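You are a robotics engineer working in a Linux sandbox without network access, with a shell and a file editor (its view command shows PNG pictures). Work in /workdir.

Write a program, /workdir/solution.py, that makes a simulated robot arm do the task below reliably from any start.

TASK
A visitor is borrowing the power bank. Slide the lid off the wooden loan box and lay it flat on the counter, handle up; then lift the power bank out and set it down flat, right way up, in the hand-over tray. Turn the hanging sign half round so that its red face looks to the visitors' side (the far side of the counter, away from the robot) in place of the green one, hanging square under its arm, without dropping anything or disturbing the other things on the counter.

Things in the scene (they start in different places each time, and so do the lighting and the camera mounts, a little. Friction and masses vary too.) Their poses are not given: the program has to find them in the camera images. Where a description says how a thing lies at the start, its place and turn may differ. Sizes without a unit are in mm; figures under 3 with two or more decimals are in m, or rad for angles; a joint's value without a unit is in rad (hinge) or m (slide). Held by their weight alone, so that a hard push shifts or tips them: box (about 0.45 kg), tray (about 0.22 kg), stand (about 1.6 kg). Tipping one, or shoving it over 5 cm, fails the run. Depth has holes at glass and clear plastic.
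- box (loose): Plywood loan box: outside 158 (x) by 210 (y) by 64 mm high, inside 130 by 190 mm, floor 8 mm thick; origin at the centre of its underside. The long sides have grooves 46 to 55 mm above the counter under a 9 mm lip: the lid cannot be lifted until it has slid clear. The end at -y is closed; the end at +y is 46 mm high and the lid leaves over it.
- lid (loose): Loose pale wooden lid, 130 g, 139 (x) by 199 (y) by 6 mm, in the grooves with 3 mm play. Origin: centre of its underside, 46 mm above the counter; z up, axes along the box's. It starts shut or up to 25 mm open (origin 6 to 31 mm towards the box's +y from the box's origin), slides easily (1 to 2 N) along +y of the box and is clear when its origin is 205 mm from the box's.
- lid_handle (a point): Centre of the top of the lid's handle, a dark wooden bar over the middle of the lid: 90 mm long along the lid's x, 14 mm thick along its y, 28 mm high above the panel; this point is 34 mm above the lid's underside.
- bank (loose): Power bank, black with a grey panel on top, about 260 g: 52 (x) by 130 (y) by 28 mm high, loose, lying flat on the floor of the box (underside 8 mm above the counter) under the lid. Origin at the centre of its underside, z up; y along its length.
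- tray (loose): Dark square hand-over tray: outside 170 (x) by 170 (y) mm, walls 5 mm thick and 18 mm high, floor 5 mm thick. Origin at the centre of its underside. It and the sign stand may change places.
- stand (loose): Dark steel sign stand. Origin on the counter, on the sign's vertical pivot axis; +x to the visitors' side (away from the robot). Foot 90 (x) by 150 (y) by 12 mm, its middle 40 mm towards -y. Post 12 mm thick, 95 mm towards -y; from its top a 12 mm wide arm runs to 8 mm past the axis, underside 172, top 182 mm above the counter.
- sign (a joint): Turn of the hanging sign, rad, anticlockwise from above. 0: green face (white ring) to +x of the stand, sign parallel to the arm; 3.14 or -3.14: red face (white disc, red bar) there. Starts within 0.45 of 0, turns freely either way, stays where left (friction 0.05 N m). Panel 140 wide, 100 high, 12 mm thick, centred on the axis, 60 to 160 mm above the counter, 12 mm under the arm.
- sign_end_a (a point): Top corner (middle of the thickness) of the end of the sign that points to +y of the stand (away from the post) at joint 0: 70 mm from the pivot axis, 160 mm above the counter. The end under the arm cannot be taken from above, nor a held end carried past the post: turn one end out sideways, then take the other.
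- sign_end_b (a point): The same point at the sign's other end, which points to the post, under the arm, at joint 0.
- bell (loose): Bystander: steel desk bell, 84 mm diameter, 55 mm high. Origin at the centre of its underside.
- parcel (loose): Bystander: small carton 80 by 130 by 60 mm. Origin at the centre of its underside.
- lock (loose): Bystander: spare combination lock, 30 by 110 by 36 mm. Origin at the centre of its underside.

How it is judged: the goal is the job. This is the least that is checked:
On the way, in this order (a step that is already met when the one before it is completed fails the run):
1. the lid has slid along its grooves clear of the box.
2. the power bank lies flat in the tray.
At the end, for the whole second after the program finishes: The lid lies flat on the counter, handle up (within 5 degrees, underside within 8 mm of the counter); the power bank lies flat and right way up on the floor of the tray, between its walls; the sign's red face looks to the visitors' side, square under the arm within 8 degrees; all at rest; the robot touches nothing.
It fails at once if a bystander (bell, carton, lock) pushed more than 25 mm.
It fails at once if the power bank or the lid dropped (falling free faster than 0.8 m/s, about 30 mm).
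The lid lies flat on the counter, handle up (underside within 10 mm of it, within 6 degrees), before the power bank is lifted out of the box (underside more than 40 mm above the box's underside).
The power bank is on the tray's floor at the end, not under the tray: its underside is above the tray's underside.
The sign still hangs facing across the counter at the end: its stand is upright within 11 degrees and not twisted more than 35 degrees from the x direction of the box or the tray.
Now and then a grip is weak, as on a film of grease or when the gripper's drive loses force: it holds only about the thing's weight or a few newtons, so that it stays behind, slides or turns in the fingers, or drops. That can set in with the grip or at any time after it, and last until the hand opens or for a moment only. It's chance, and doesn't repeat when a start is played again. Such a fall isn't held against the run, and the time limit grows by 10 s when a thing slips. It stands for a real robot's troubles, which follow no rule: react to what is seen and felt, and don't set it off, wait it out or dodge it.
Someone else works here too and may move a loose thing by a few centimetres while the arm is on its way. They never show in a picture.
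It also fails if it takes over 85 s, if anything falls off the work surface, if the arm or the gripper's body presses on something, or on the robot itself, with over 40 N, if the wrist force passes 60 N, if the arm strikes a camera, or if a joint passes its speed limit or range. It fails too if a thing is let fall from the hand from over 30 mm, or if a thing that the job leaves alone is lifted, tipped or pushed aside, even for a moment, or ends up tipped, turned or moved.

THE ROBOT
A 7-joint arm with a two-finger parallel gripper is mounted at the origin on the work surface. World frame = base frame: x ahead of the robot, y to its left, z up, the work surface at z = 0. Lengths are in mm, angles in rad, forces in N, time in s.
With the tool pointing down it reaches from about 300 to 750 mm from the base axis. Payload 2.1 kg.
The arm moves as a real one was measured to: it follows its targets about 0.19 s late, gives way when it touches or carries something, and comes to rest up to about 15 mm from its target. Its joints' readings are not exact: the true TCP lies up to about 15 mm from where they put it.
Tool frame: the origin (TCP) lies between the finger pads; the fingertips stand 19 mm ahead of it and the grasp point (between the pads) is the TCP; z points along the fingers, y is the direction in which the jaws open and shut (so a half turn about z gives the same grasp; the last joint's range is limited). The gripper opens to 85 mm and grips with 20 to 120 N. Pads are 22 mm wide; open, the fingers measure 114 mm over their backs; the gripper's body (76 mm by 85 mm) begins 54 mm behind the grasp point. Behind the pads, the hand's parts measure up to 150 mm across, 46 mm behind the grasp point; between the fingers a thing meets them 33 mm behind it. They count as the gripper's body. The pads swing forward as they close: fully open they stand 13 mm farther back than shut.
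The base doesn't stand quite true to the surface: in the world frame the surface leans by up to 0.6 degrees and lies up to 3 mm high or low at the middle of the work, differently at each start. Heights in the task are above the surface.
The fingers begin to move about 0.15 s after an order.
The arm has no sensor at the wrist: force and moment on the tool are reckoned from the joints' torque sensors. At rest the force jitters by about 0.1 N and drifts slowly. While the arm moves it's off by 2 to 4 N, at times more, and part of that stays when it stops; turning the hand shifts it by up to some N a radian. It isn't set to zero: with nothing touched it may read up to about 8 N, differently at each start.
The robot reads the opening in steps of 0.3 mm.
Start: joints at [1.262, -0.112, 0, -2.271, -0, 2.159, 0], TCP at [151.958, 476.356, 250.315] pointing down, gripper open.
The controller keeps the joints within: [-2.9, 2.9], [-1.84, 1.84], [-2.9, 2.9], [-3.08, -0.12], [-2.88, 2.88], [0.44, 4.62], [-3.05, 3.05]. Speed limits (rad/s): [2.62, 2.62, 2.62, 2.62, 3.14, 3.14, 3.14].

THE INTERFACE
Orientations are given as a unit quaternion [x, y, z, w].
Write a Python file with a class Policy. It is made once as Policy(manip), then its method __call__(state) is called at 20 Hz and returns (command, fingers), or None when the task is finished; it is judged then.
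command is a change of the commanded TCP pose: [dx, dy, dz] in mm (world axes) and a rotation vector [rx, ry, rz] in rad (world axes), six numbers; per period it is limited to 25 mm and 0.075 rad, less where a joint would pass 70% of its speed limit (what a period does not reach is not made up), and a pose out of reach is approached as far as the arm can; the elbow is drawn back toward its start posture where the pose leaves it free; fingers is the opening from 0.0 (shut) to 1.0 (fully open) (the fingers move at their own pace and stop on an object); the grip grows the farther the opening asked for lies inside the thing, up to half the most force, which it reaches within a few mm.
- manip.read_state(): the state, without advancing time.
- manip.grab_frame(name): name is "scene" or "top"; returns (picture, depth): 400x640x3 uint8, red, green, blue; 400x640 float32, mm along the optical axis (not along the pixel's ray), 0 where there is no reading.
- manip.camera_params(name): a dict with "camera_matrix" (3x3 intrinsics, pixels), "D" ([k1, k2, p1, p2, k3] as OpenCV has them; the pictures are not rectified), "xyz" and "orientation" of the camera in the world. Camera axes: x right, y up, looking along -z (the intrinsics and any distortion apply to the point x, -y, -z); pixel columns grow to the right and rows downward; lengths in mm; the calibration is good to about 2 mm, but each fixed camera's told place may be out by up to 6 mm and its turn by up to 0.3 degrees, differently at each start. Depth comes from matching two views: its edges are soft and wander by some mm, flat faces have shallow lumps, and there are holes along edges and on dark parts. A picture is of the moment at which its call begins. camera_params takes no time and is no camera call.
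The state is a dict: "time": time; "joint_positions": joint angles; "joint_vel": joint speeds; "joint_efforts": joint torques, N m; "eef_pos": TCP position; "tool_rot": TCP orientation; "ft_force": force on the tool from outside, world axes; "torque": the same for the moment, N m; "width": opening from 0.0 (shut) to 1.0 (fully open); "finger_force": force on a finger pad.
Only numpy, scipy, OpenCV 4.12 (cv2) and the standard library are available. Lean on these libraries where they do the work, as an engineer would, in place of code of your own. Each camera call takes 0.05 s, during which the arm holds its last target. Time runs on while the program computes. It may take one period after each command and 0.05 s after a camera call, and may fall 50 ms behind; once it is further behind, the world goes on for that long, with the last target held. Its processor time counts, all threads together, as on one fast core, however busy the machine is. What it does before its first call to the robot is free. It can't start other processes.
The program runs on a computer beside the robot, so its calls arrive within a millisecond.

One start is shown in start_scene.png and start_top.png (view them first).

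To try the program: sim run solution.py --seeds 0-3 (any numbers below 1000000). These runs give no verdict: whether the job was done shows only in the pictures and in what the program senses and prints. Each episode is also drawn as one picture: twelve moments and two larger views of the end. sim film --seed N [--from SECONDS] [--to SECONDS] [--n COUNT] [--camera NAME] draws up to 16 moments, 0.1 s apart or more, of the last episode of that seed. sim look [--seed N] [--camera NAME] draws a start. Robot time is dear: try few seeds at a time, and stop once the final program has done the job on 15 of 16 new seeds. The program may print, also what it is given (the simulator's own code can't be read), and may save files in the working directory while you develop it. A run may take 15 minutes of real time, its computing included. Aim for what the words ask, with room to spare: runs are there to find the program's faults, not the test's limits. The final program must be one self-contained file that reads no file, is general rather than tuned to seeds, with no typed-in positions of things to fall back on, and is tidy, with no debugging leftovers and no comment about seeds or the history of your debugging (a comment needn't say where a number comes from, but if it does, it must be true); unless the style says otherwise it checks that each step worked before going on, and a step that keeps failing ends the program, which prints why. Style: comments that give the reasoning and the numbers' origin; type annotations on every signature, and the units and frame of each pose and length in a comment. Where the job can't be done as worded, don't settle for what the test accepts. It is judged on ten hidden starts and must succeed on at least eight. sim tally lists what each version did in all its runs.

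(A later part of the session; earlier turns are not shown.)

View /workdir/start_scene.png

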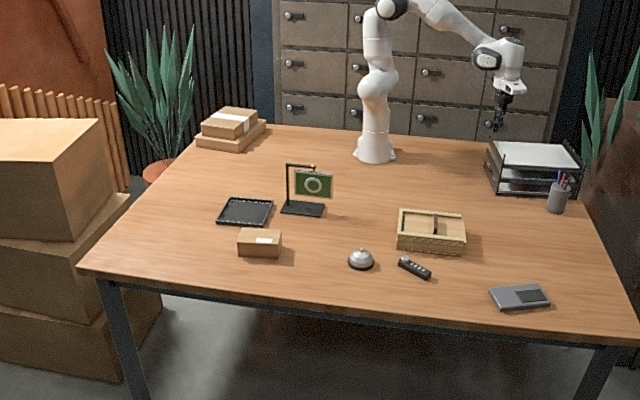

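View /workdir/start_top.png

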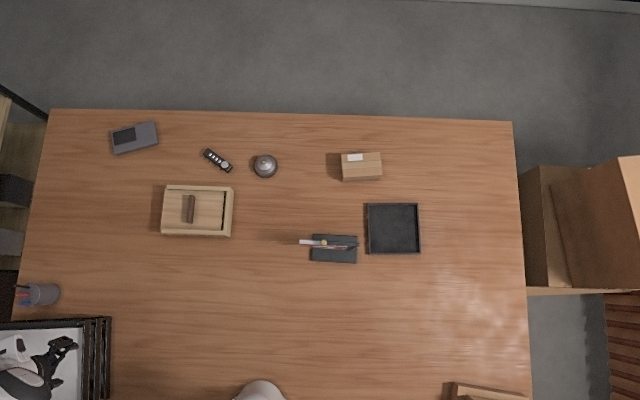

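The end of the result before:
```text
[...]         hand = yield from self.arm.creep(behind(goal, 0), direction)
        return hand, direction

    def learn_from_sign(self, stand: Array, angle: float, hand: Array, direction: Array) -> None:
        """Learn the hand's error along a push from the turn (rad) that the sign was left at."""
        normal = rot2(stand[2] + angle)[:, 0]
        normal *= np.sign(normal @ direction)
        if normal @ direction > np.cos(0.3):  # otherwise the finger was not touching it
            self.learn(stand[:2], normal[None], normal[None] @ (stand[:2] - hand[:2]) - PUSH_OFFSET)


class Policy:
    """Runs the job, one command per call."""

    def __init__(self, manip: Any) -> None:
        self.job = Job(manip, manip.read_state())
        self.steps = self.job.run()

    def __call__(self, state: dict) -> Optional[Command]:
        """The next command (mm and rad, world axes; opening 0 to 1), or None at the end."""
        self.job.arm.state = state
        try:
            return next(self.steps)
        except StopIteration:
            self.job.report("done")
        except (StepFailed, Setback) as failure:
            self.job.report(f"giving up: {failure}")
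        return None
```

```bash
cd /workdir && md5sum solution.py && sim run solution.py --seeds 200-203 | sed 's/peaks (.*limit)//'
```

```text
fa6dba33c63251a71fb55d217086939c  solution.py
seed 200: ran (54.65 s, 1.2 s of it while the program computed)
  : {'wrist_N': 10.92, 'joint_speed': 0.37}
  printed:
    15.8 s: the lid lies on the counter
    29.8 s: the power bank lies in the tray
    53.2 s: the sign is red, 1.7 degrees off square
    53.2 s: done
seed 201: ran (53.18 s, 1.12 s of it while the program computed)
  : {'wrist_N': 11.69, 'joint_speed': 0.39}
  printed:
    15.7 s: the lid lies on the counter
    31.1 s: the power bank lies in the tray
    51.7 s: the sign is red, 1.9 degrees off square
    51.7 s: done
seed 202: ran (47.98 s, 1.23 s of it while the program computed)
  : {'wrist_N': 9.33, 'joint_speed': 0.39}
  printed:
    15.9 s: the lid lies on the counter
    28.7 s: the power bank lies in the tray
    46.5 s: the sign is red, 2.1 degrees off square
    46.5 s: done
seed 203: ran (63.54 s, 0.99 s of it while the program computed)
  : {'wrist_N': 8.37, 'joint_speed': 0.38}; upsets: ['tray was moved 23 mm at 24.3 s']
  printed:
    15.4 s: the lid lies on the counter
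    25.9 s: the tray has been moved; looking again
    34.4 s: the power bank lies in the tray
    62.1 s: the sign is red, 2.0 degrees off square
    62.1 s: done
seed 200 drawn, picture: /workdir/pics/film_44_200.png
seed 201 drawn, picture: /workdir/pics/film_44_201.png
seed 202 drawn, picture: /workdir/pics/film_44_202.png
seed 203 drawn, picture: /workdir/pics/film_44_203.png
4 run
```

```bash
cd /workdir && sim run solution.py --seeds 204-207 | sed 's/peaks (.*limit)//'
```

View /workdir/pics/film_44_203.png

```text
seed 204: ran (53.7 s, 0.95 s of it while the program computed)
  : {'wrist_N': 11.82, 'joint_speed': 0.38}
  printed:
    14.5 s: the lid lies on the counter
    29.9 s: the power bank lies in the tray
    52.2 s: the sign is red, 2.6 degrees off square
    52.2 s: done
seed 205: ran (59.05 s, 0.85 s of it while the program computed)
  : {'wrist_N': 9.32, 'joint_speed': 0.37}; upsets: ['tray was moved 21 mm at 24.5 s']
  printed:
    16.3 s: the lid lies on the counter
    26.3 s: the tray has been moved; looking again
    35.9 s: the power bank lies in the tray
    57.6 s: the sign is red, 2.0 degrees off square
    57.6 s: done
seed 206: ran (57.63 s, 0.93 s of it while the program computed)
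  : {'wrist_N': 9.36, 'joint_speed': 0.45}; upsets: ['tray was moved 22 mm at 23.2 s']
  printed:
    15.9 s: the lid lies on the counter
    24.7 s: the tray has been moved; looking again
    33.0 s: the power bank lies in the tray
    56.2 s: the sign is red, 2.2 degrees off square
    56.2 s: done
seed 207: ran (52.32 s, 0.97 s of it while the program computed)
  : {'wrist_N': 11.65, 'joint_speed': 0.39}; upsets: ['tray was moved 16 mm at 23.2 s']
  printed:
    16.2 s: the lid lies on the counter
    25.2 s: the tray has been moved; looking again
    34.4 s: the power bank lies in the tray
    50.9 s: the sign is red, 0.8 degrees off square
    50.9 s: done
seed 204 drawn, picture: /workdir/pics/film_48_204.png
seed 205 drawn, picture: /workdir/pics/film_48_205.png
seed 206 drawn, picture: /workdir/pics/film_48_206.png
seed 207 drawn, picture: /workdir/pics/film_48_207.png
4 run
```

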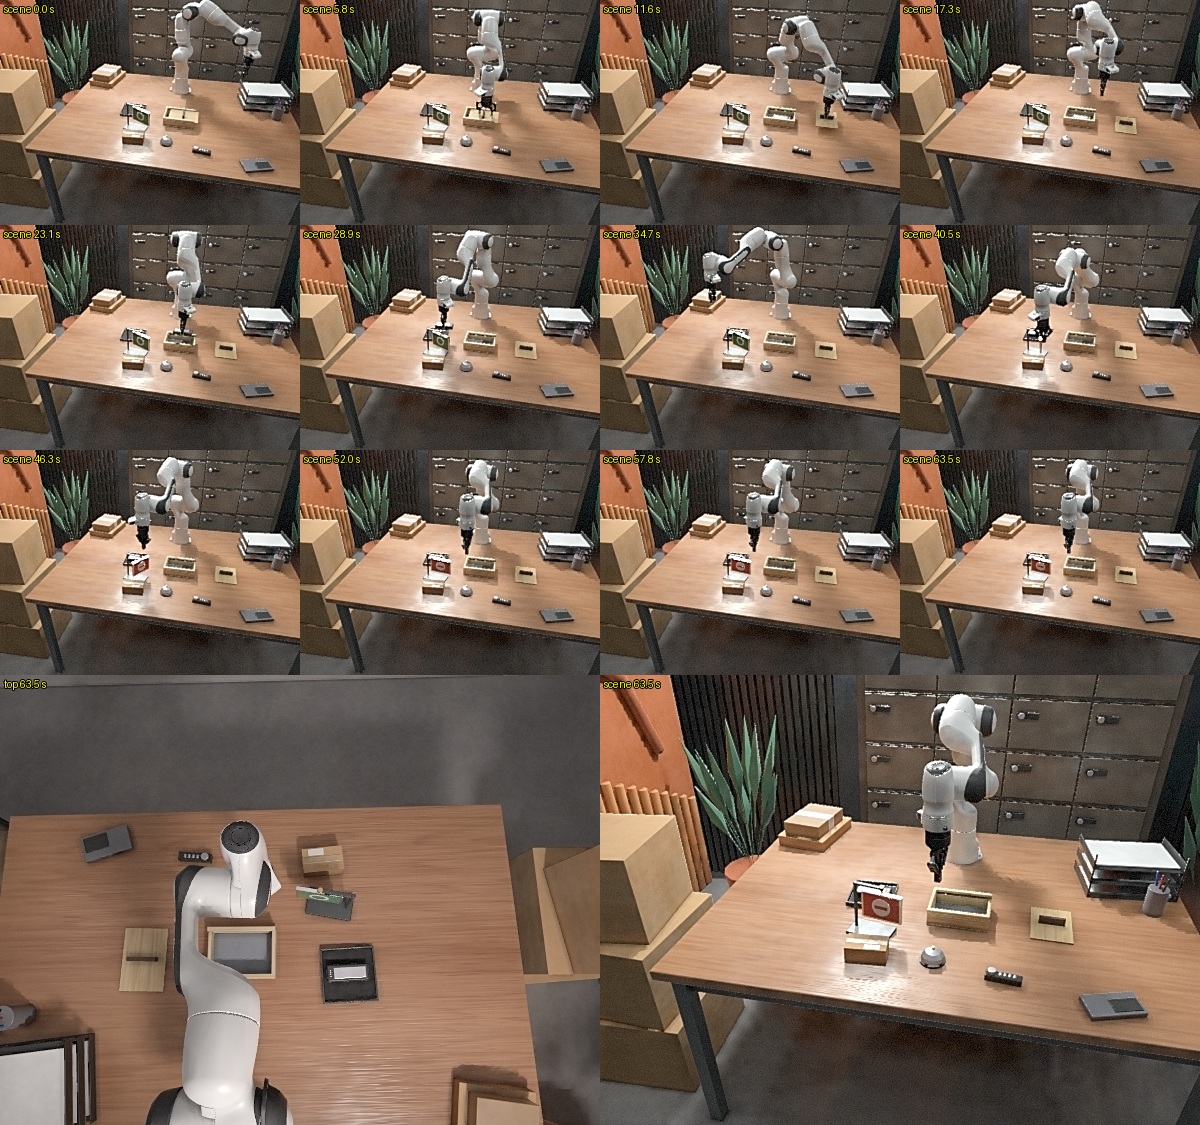

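```bash
cd /workdir && sim run solution.py --seeds 208-211 | sed 's/peaks (.*limit)//'; sim run solution.py --seeds 212-215 | sed 's/peaks (.*limit)//'
```

```text
seed 208: ran (53.05 s, 1.1 s of it while the program computed)
  : {'wrist_N': 10.28, 'joint_speed': 0.45}
  printed:
    15.9 s: the lid lies on the counter
    29.2 s: the power bank lies in the tray
    51.6 s: the sign is red, 3.0 degrees off square
    51.6 s: done
seed 209: ran (56.14 s, 0.69 s of it while the program computed)
  : {'wrist_N': 7.75, 'joint_speed': 0.37}
  printed:
    15.1 s: the lid lies on the counter
    30.3 s: the power bank lies in the tray
    54.7 s: the sign is red, 0.3 degrees off square
    54.7 s: done
seed 210: ran (58.31 s, 1.01 s of it while the program computed)
  : {'wrist_N': 8.66, 'joint_speed': 0.38}; upsets: ['tray was moved 23 mm at 24.9 s']
  printed:
    16.1 s: the lid lies on the counter
    25.9 s: the tray has been moved; looking again
    34.4 s: the power bank lies in the tray
    56.9 s: the sign is red, 1.5 degrees off square
    56.9 s: done
seed 211: ran (50.81 s, 0.96 s of it while the program computed)
  : {'wrist_N': 8.8, 'joint_speed': 0.38}; upsets: ['tray was moved 22 mm at 22.9 s']
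  printed:
    14.5 s: the lid lies on the counter
    24.5 s: the tray has been moved; looking again
    31.9 s: the power bank lies in the tray
    49.4 s: the sign is red, 1.3 degrees off square
    49.4 s: done
seed 208 drawn, picture: /workdir/pics/film_52_208.png
seed 209 drawn, picture: /workdir/pics/film_52_209.png
seed 210 drawn, picture: /workdir/pics/film_52_210.png
seed 211 drawn, picture: /workdir/pics/film_52_211.png
4 run
seed 212: ran (58.52 s, 1.12 s of it while the program computed)
  : {'wrist_N': 12.5, 'joint_speed': 0.39}
  printed:
    8.0 s: the grip on the lid is weak; gripping again
    16.3 s: the lid lies on the counter
    24.0 s: it slipped out of the fingers; looking again
    40.3 s: the power bank lies in the tray
    57.0 s: the sign is red, 0.5 degrees off square
    57.0 s: done
seed 213: ran (52.21 s, 1.16 s of it while the program computed)
  : {'wrist_N': 10.82, 'joint_speed': 0.38}
  printed:
    14.6 s: the lid lies on the counter
    29.5 s: the power bank lies in the tray
    50.8 s: the sign is red, 0.9 degrees off square
    50.8 s: done
seed 214: ran (55.04 s, 0.94 s of it while the program computed)
  : {'wrist_N': 9.75, 'joint_speed': 0.41}; upsets: ['tray was moved 24 mm at 23.3 s']
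  printed:
    15.2 s: the lid lies on the counter
    25.1 s: the tray has been moved; looking again
    32.7 s: the power bank lies in the tray
    53.6 s: the sign is red, 1.4 degrees off square
    53.6 s: done
seed 215: ran (50.12 s, 0.77 s of it while the program computed)
  : {'wrist_N': 8.97, 'joint_speed': 0.38}; upsets: ['tray was moved 25 mm at 22.6 s']
  printed:
    15.6 s: the lid lies on the counter
    24.5 s: the tray has been moved; looking again
    32.6 s: the power bank lies in the tray
    48.7 s: the sign is red, 0.8 degrees off square
    48.7 s: done
seed 212 drawn, picture: /workdir/pics/film_56_212.png
seed 213 drawn, picture: /workdir/pics/film_56_213.png
seed 214 drawn, picture: /workdir/pics/film_56_214.png
seed 215 drawn, picture: /workdir/pics/film_56_215.png
4 run
```

```bash
cd /workdir && cat > mont.py <<'E'
import cv2, glob, numpy as np
for name, seeds in (("M1",range(200,208)),("M2",range(208,216))):
    t=[]
    for s in seeds:
        im=cv2.imread(sorted(glob.glob(f"pics/film_*_{s}.png"))[-1])
        a=im[675+130:675+400,70:450]; b=im[675+150:675+370,790:1100]
        a=cv2.resize(a,None,fx=1.3,fy=1.3,interpolation=cv2.INTER_CUBIC)
        b=cv2.resize(b,(int(310*a.shape[0]/220),a.shape[0]),interpolation=cv2.INTER_CUBIC)
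        c=np.hstack([a,b]); cv2.putText(c,str(s),(5,25),0,0.9,(0,255,255),2); t.append(c)
    cv2.imwrite(name+".png",np.vstack([np.hstack(t[i:i+2]) for i in range(0,8,2)]))
E
python3 mont.py; sim tally | tail -40; md5sum solution.py
```

View /workdir/M1.png

View /workdir/M2.png

```text
versions 1-5: 17 runs
version 6, dev.py: 6 runs, on seeds 7-12; peak wrist force 12 N, highest fall 1 mm, largest shift of a thing to be left alone 0 mm
version 7, fault.py: 1 runs, on seeds 8; peak wrist force 33 N, highest fall 67 mm, largest shift of a thing to be left alone 0 mm
version 8, fault.py: 1 runs, on seeds 10; peak wrist force 6 N, highest fall 63 mm, largest shift of a thing to be left alone 0 mm
version 9, fault.py: 1 runs, on seeds 5; peak wrist force 9 N, highest fall 26 mm, largest shift of a thing to be left alone 0 mm
version 10, fault.py: 1 runs, on seeds 8; peak wrist force 8 N, highest fall 71 mm, largest shift of a thing to be left alone 0 mm
version 11, fault.py: 1 runs, on seeds 5; peak wrist force 8 N, highest fall 22 mm, largest shift of a thing to be left alone 0 mm
version 12, fault.py: 1 runs, on seeds 6; peak wrist force 7 N, highest fall 22 mm, largest shift of a thing to be left alone 0 mm
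version 13, fault.py: 1 runs, on seeds 6; peak wrist force 21 N, highest fall 28 mm, largest shift of a thing to be left alone 0 mm
version 14, solution.py: 8 runs, on seeds 100-107; peak wrist force 21 N, highest fall 0 mm, largest shift of a thing to be left alone 0 mm
version 15, dev.py: 1 runs, on seeds 102; peak wrist force 23 N, highest fall 0 mm, largest shift of a thing to be left alone 0 mm
version 16, dev.py: 1 runs, on seeds 102; peak wrist force 9 N, highest fall 0 mm, largest shift of a thing to be left alone 0 mm
version 17, solution.py as it stands: 16 runs, on seeds 200-215; peak wrist force 12 N, highest fall 19 mm, largest shift of a thing to be left alone 0 mm
fa6dba33c63251a71fb55d217086939c  solution.py
```

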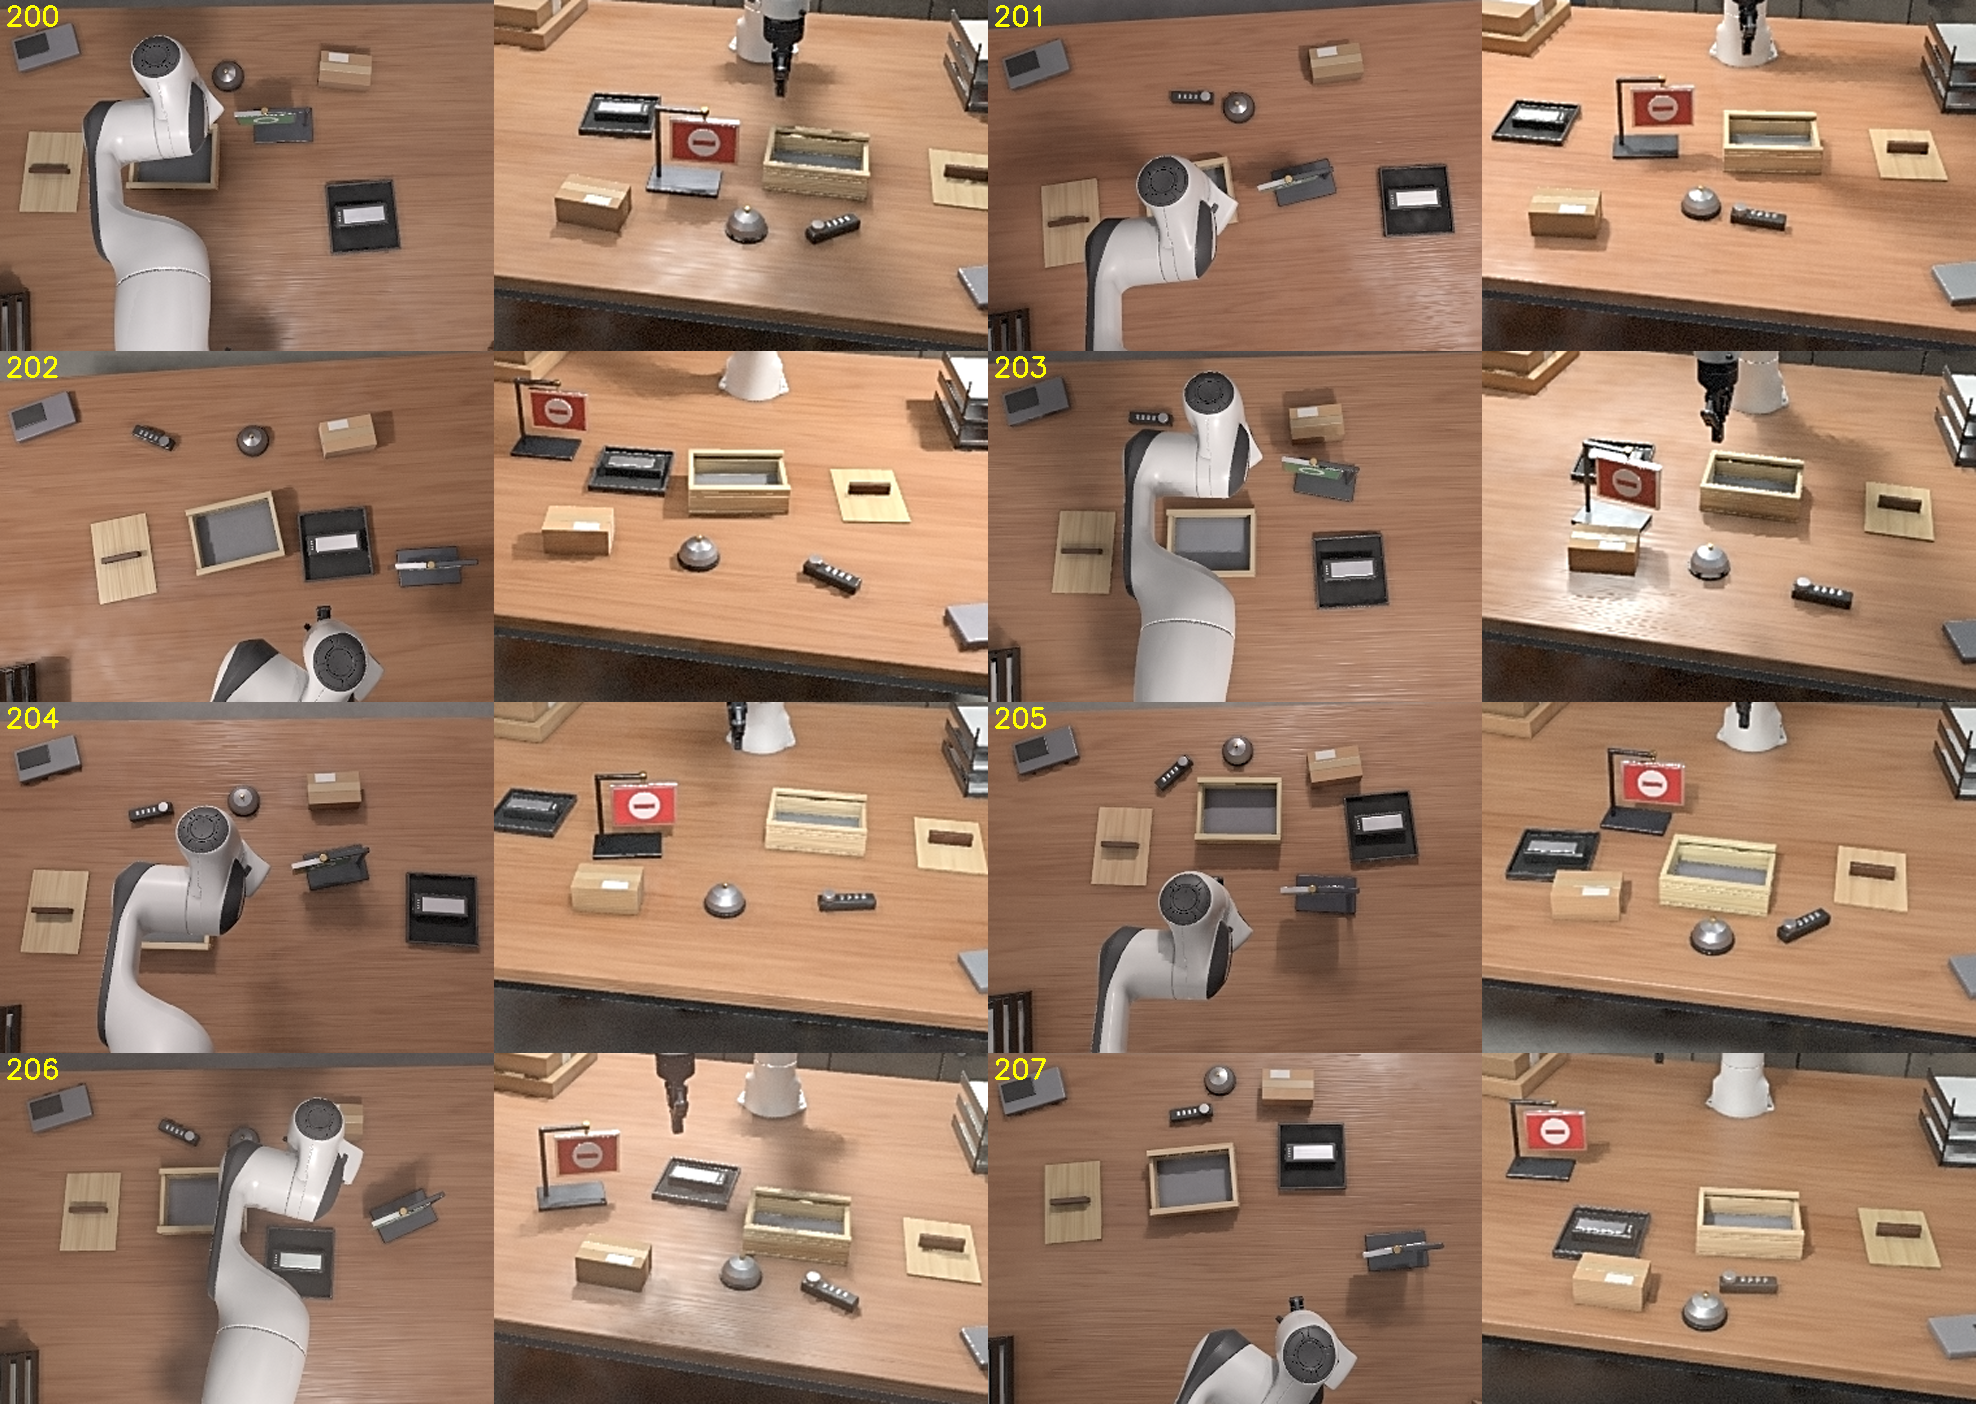

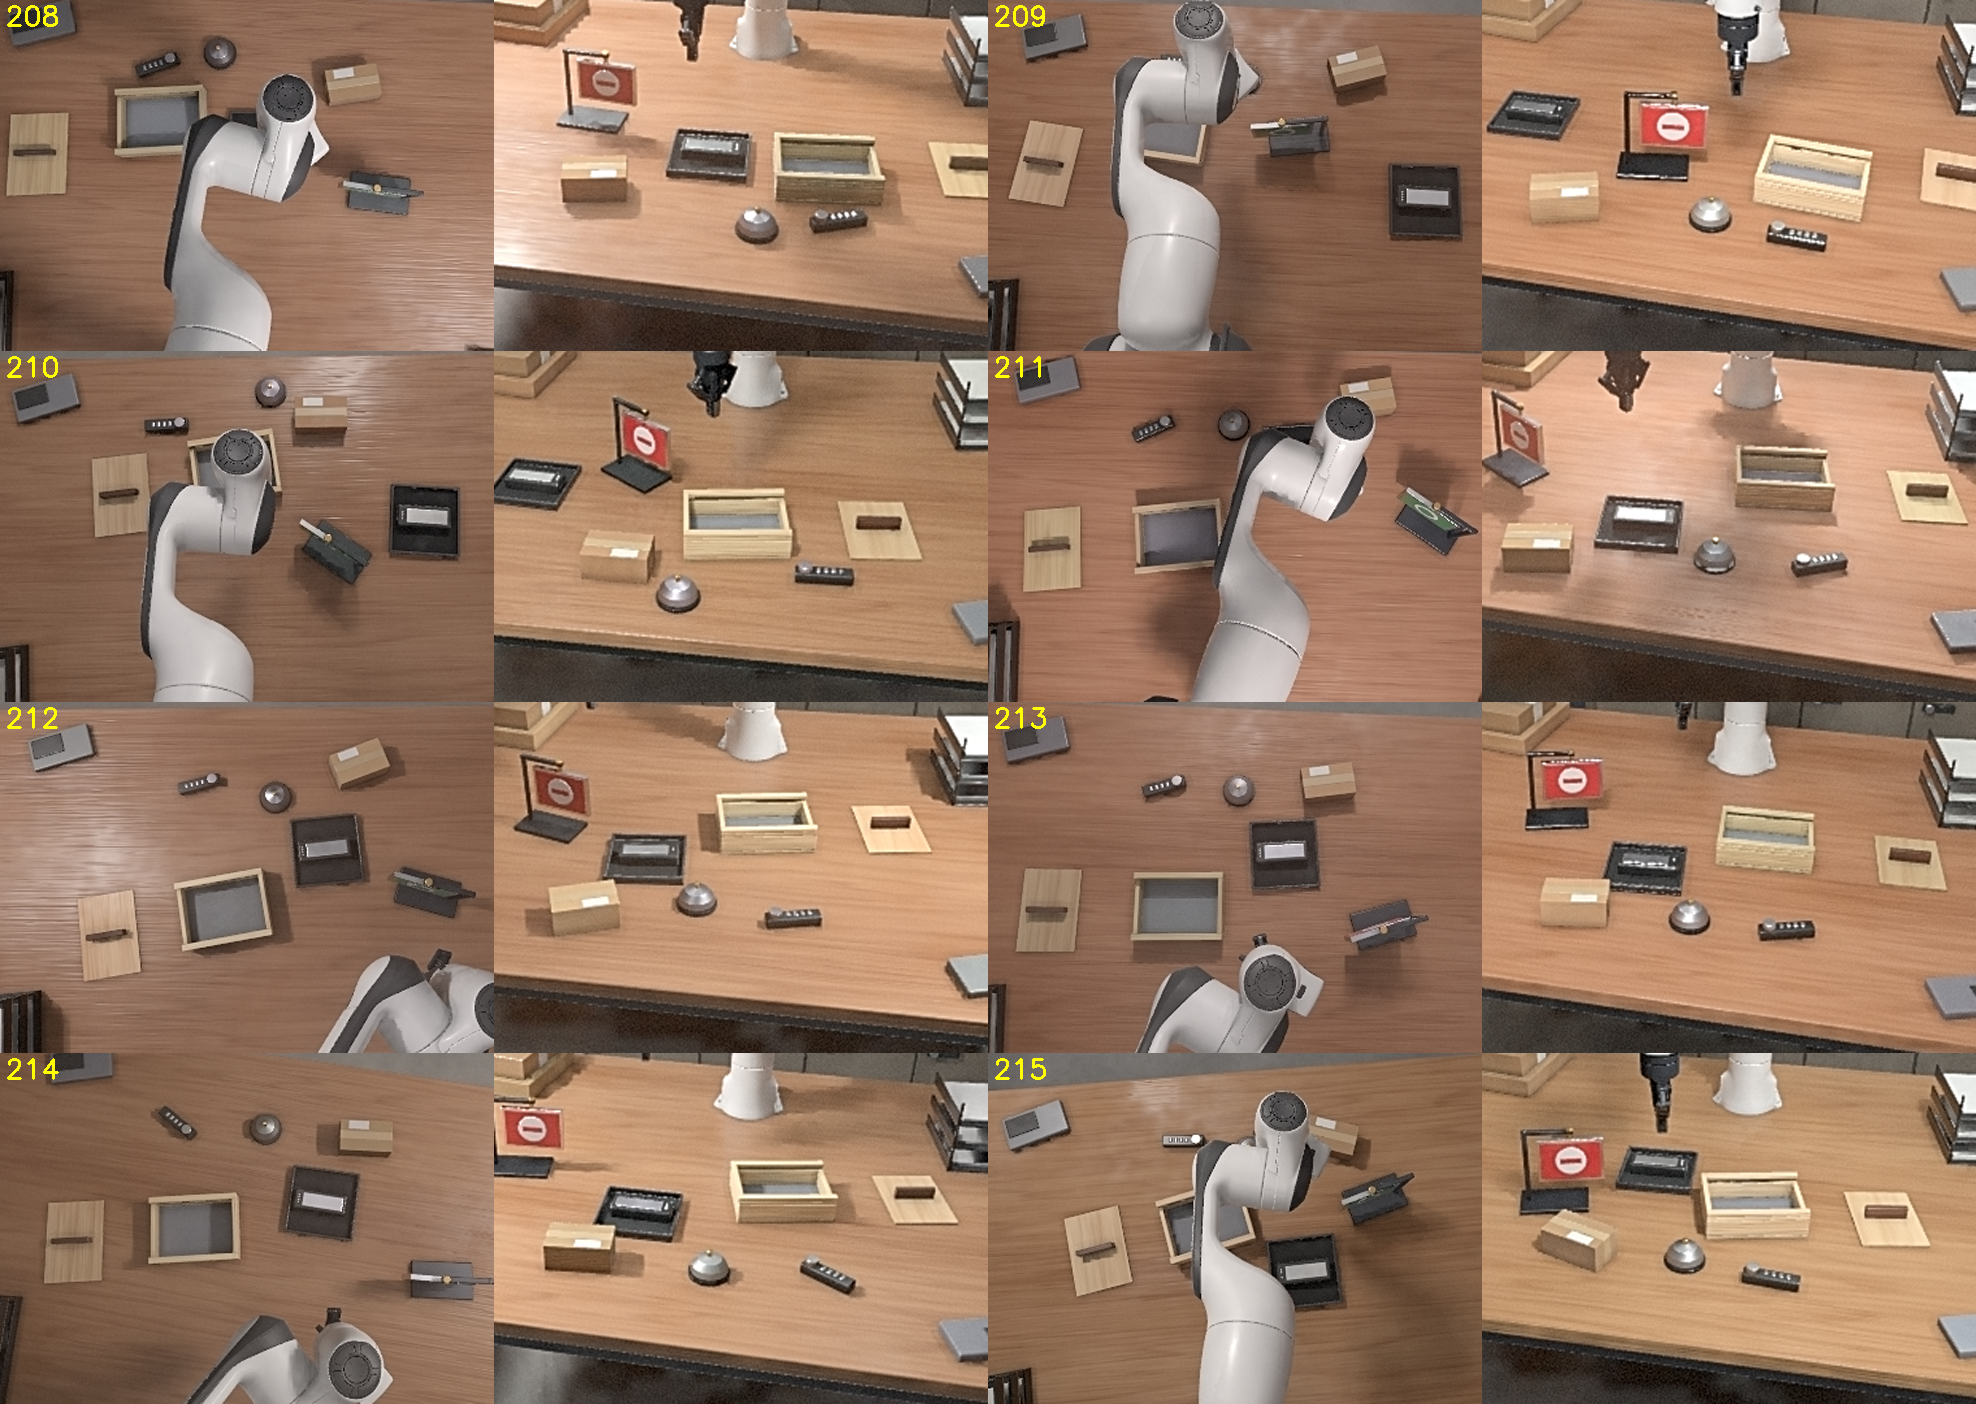

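```bash
cd /workdir && sim film --seed 210 --camera top --from 0 --to 58 --n 4; sim film --seed 211 --camera top --from 0 --to 50.7 --n 4; sim film --seed 212 --camera scene --from 21.5 --to 36.5 --n 16; sim tally --help | head -20
```

```text
picture: /workdir/pics/part_1_210.png
picture: /workdir/pics/part_2_211.png
picture: /workdir/pics/part_3_212.png
usage: sim tally [-h] [program]

positional arguments:
  program

options:
  -h, --help  show this help message and exit
```

View /workdir/pics/part_1_210.png

View /workdir/pics/part_2_211.png

View /workdir/pics/part_3_212.png

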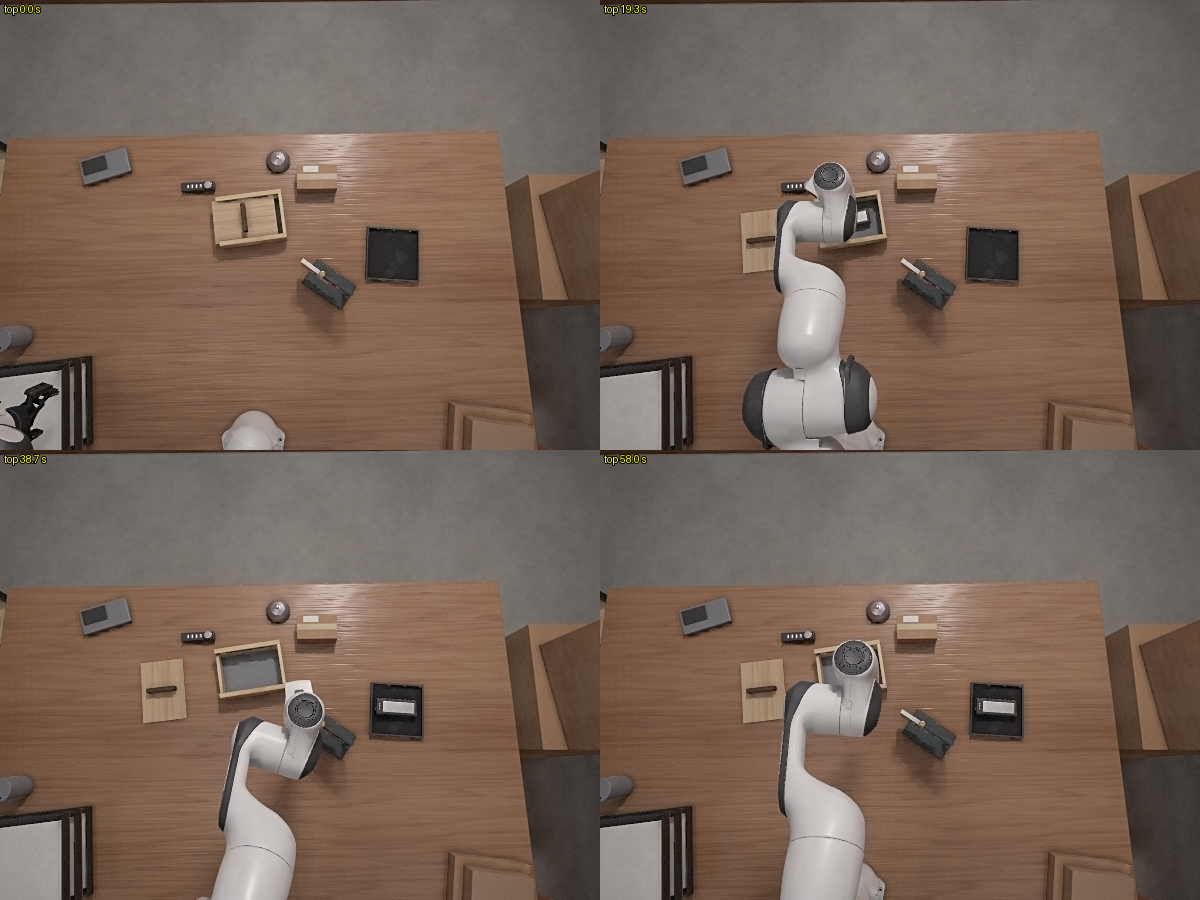

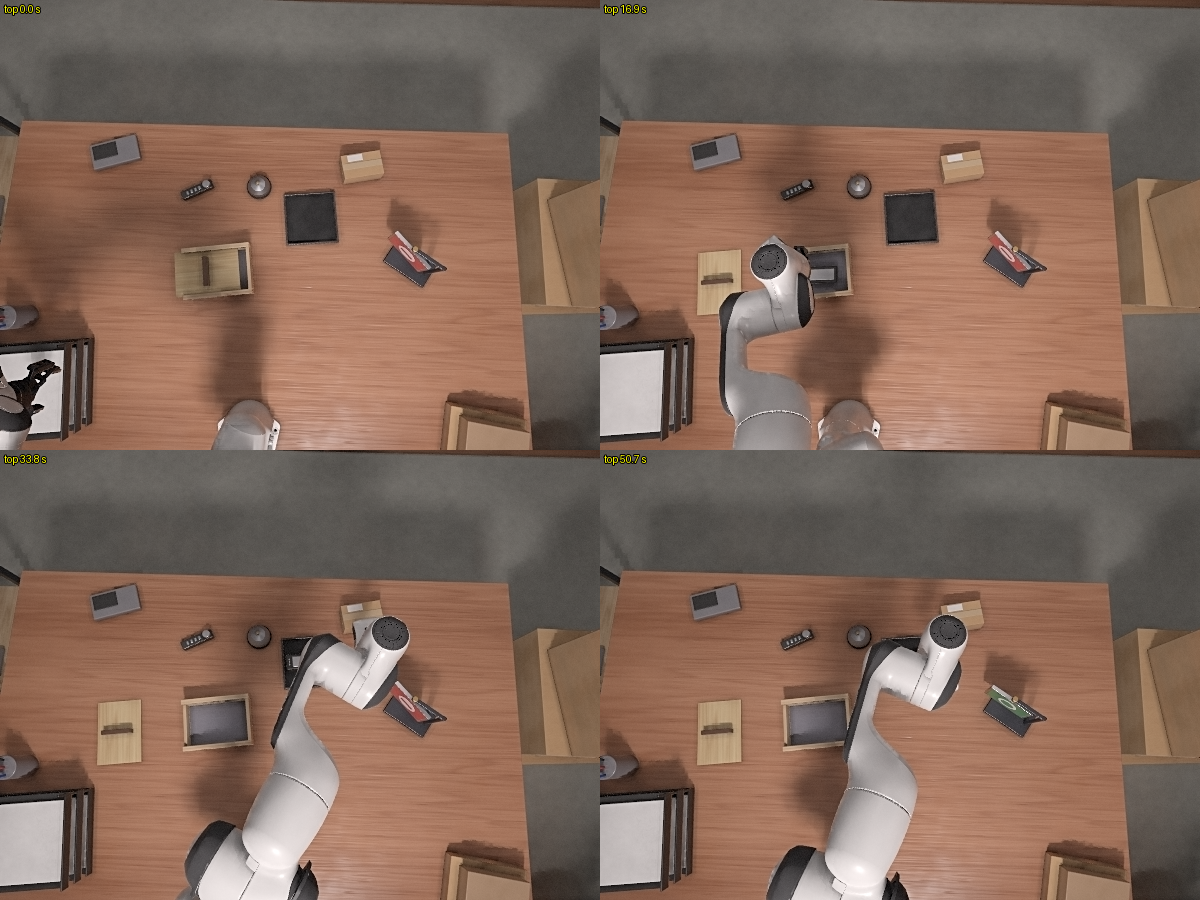

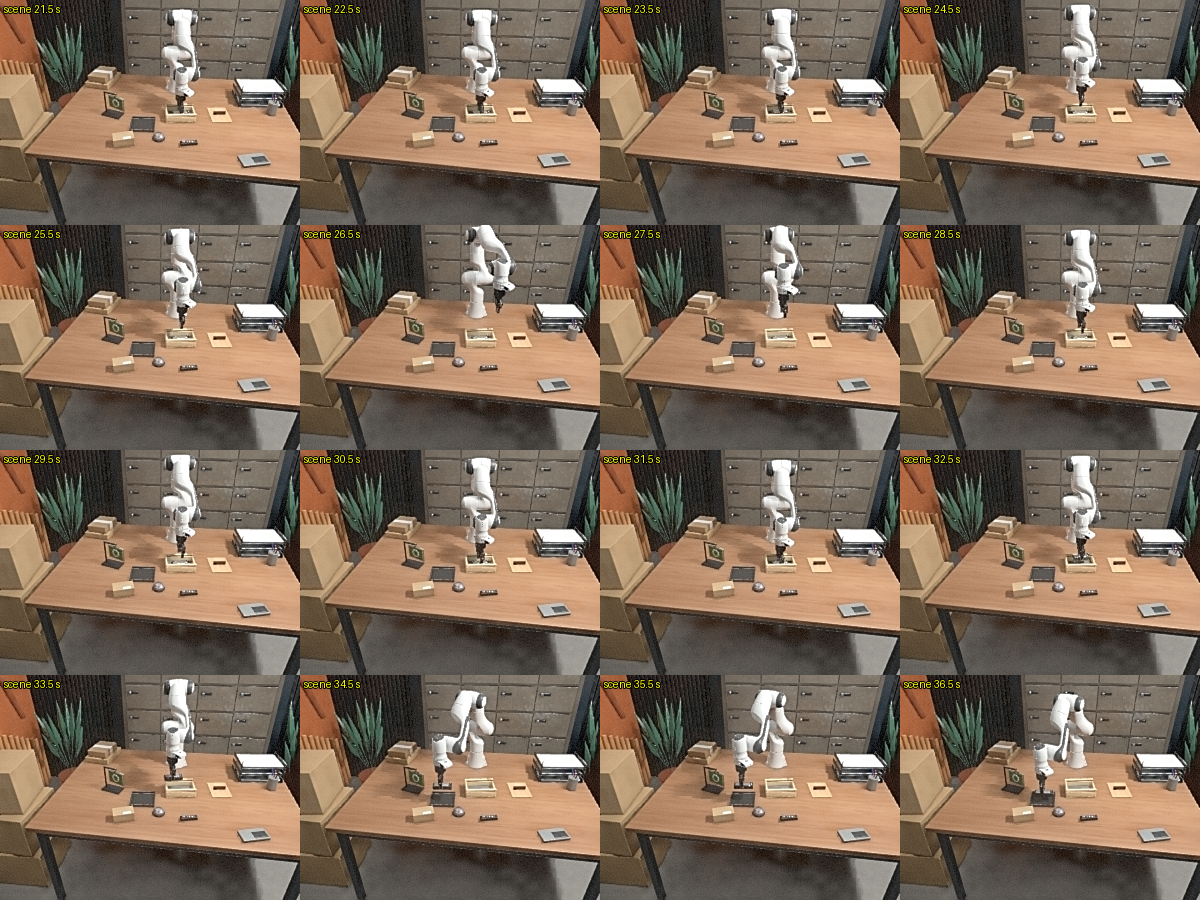

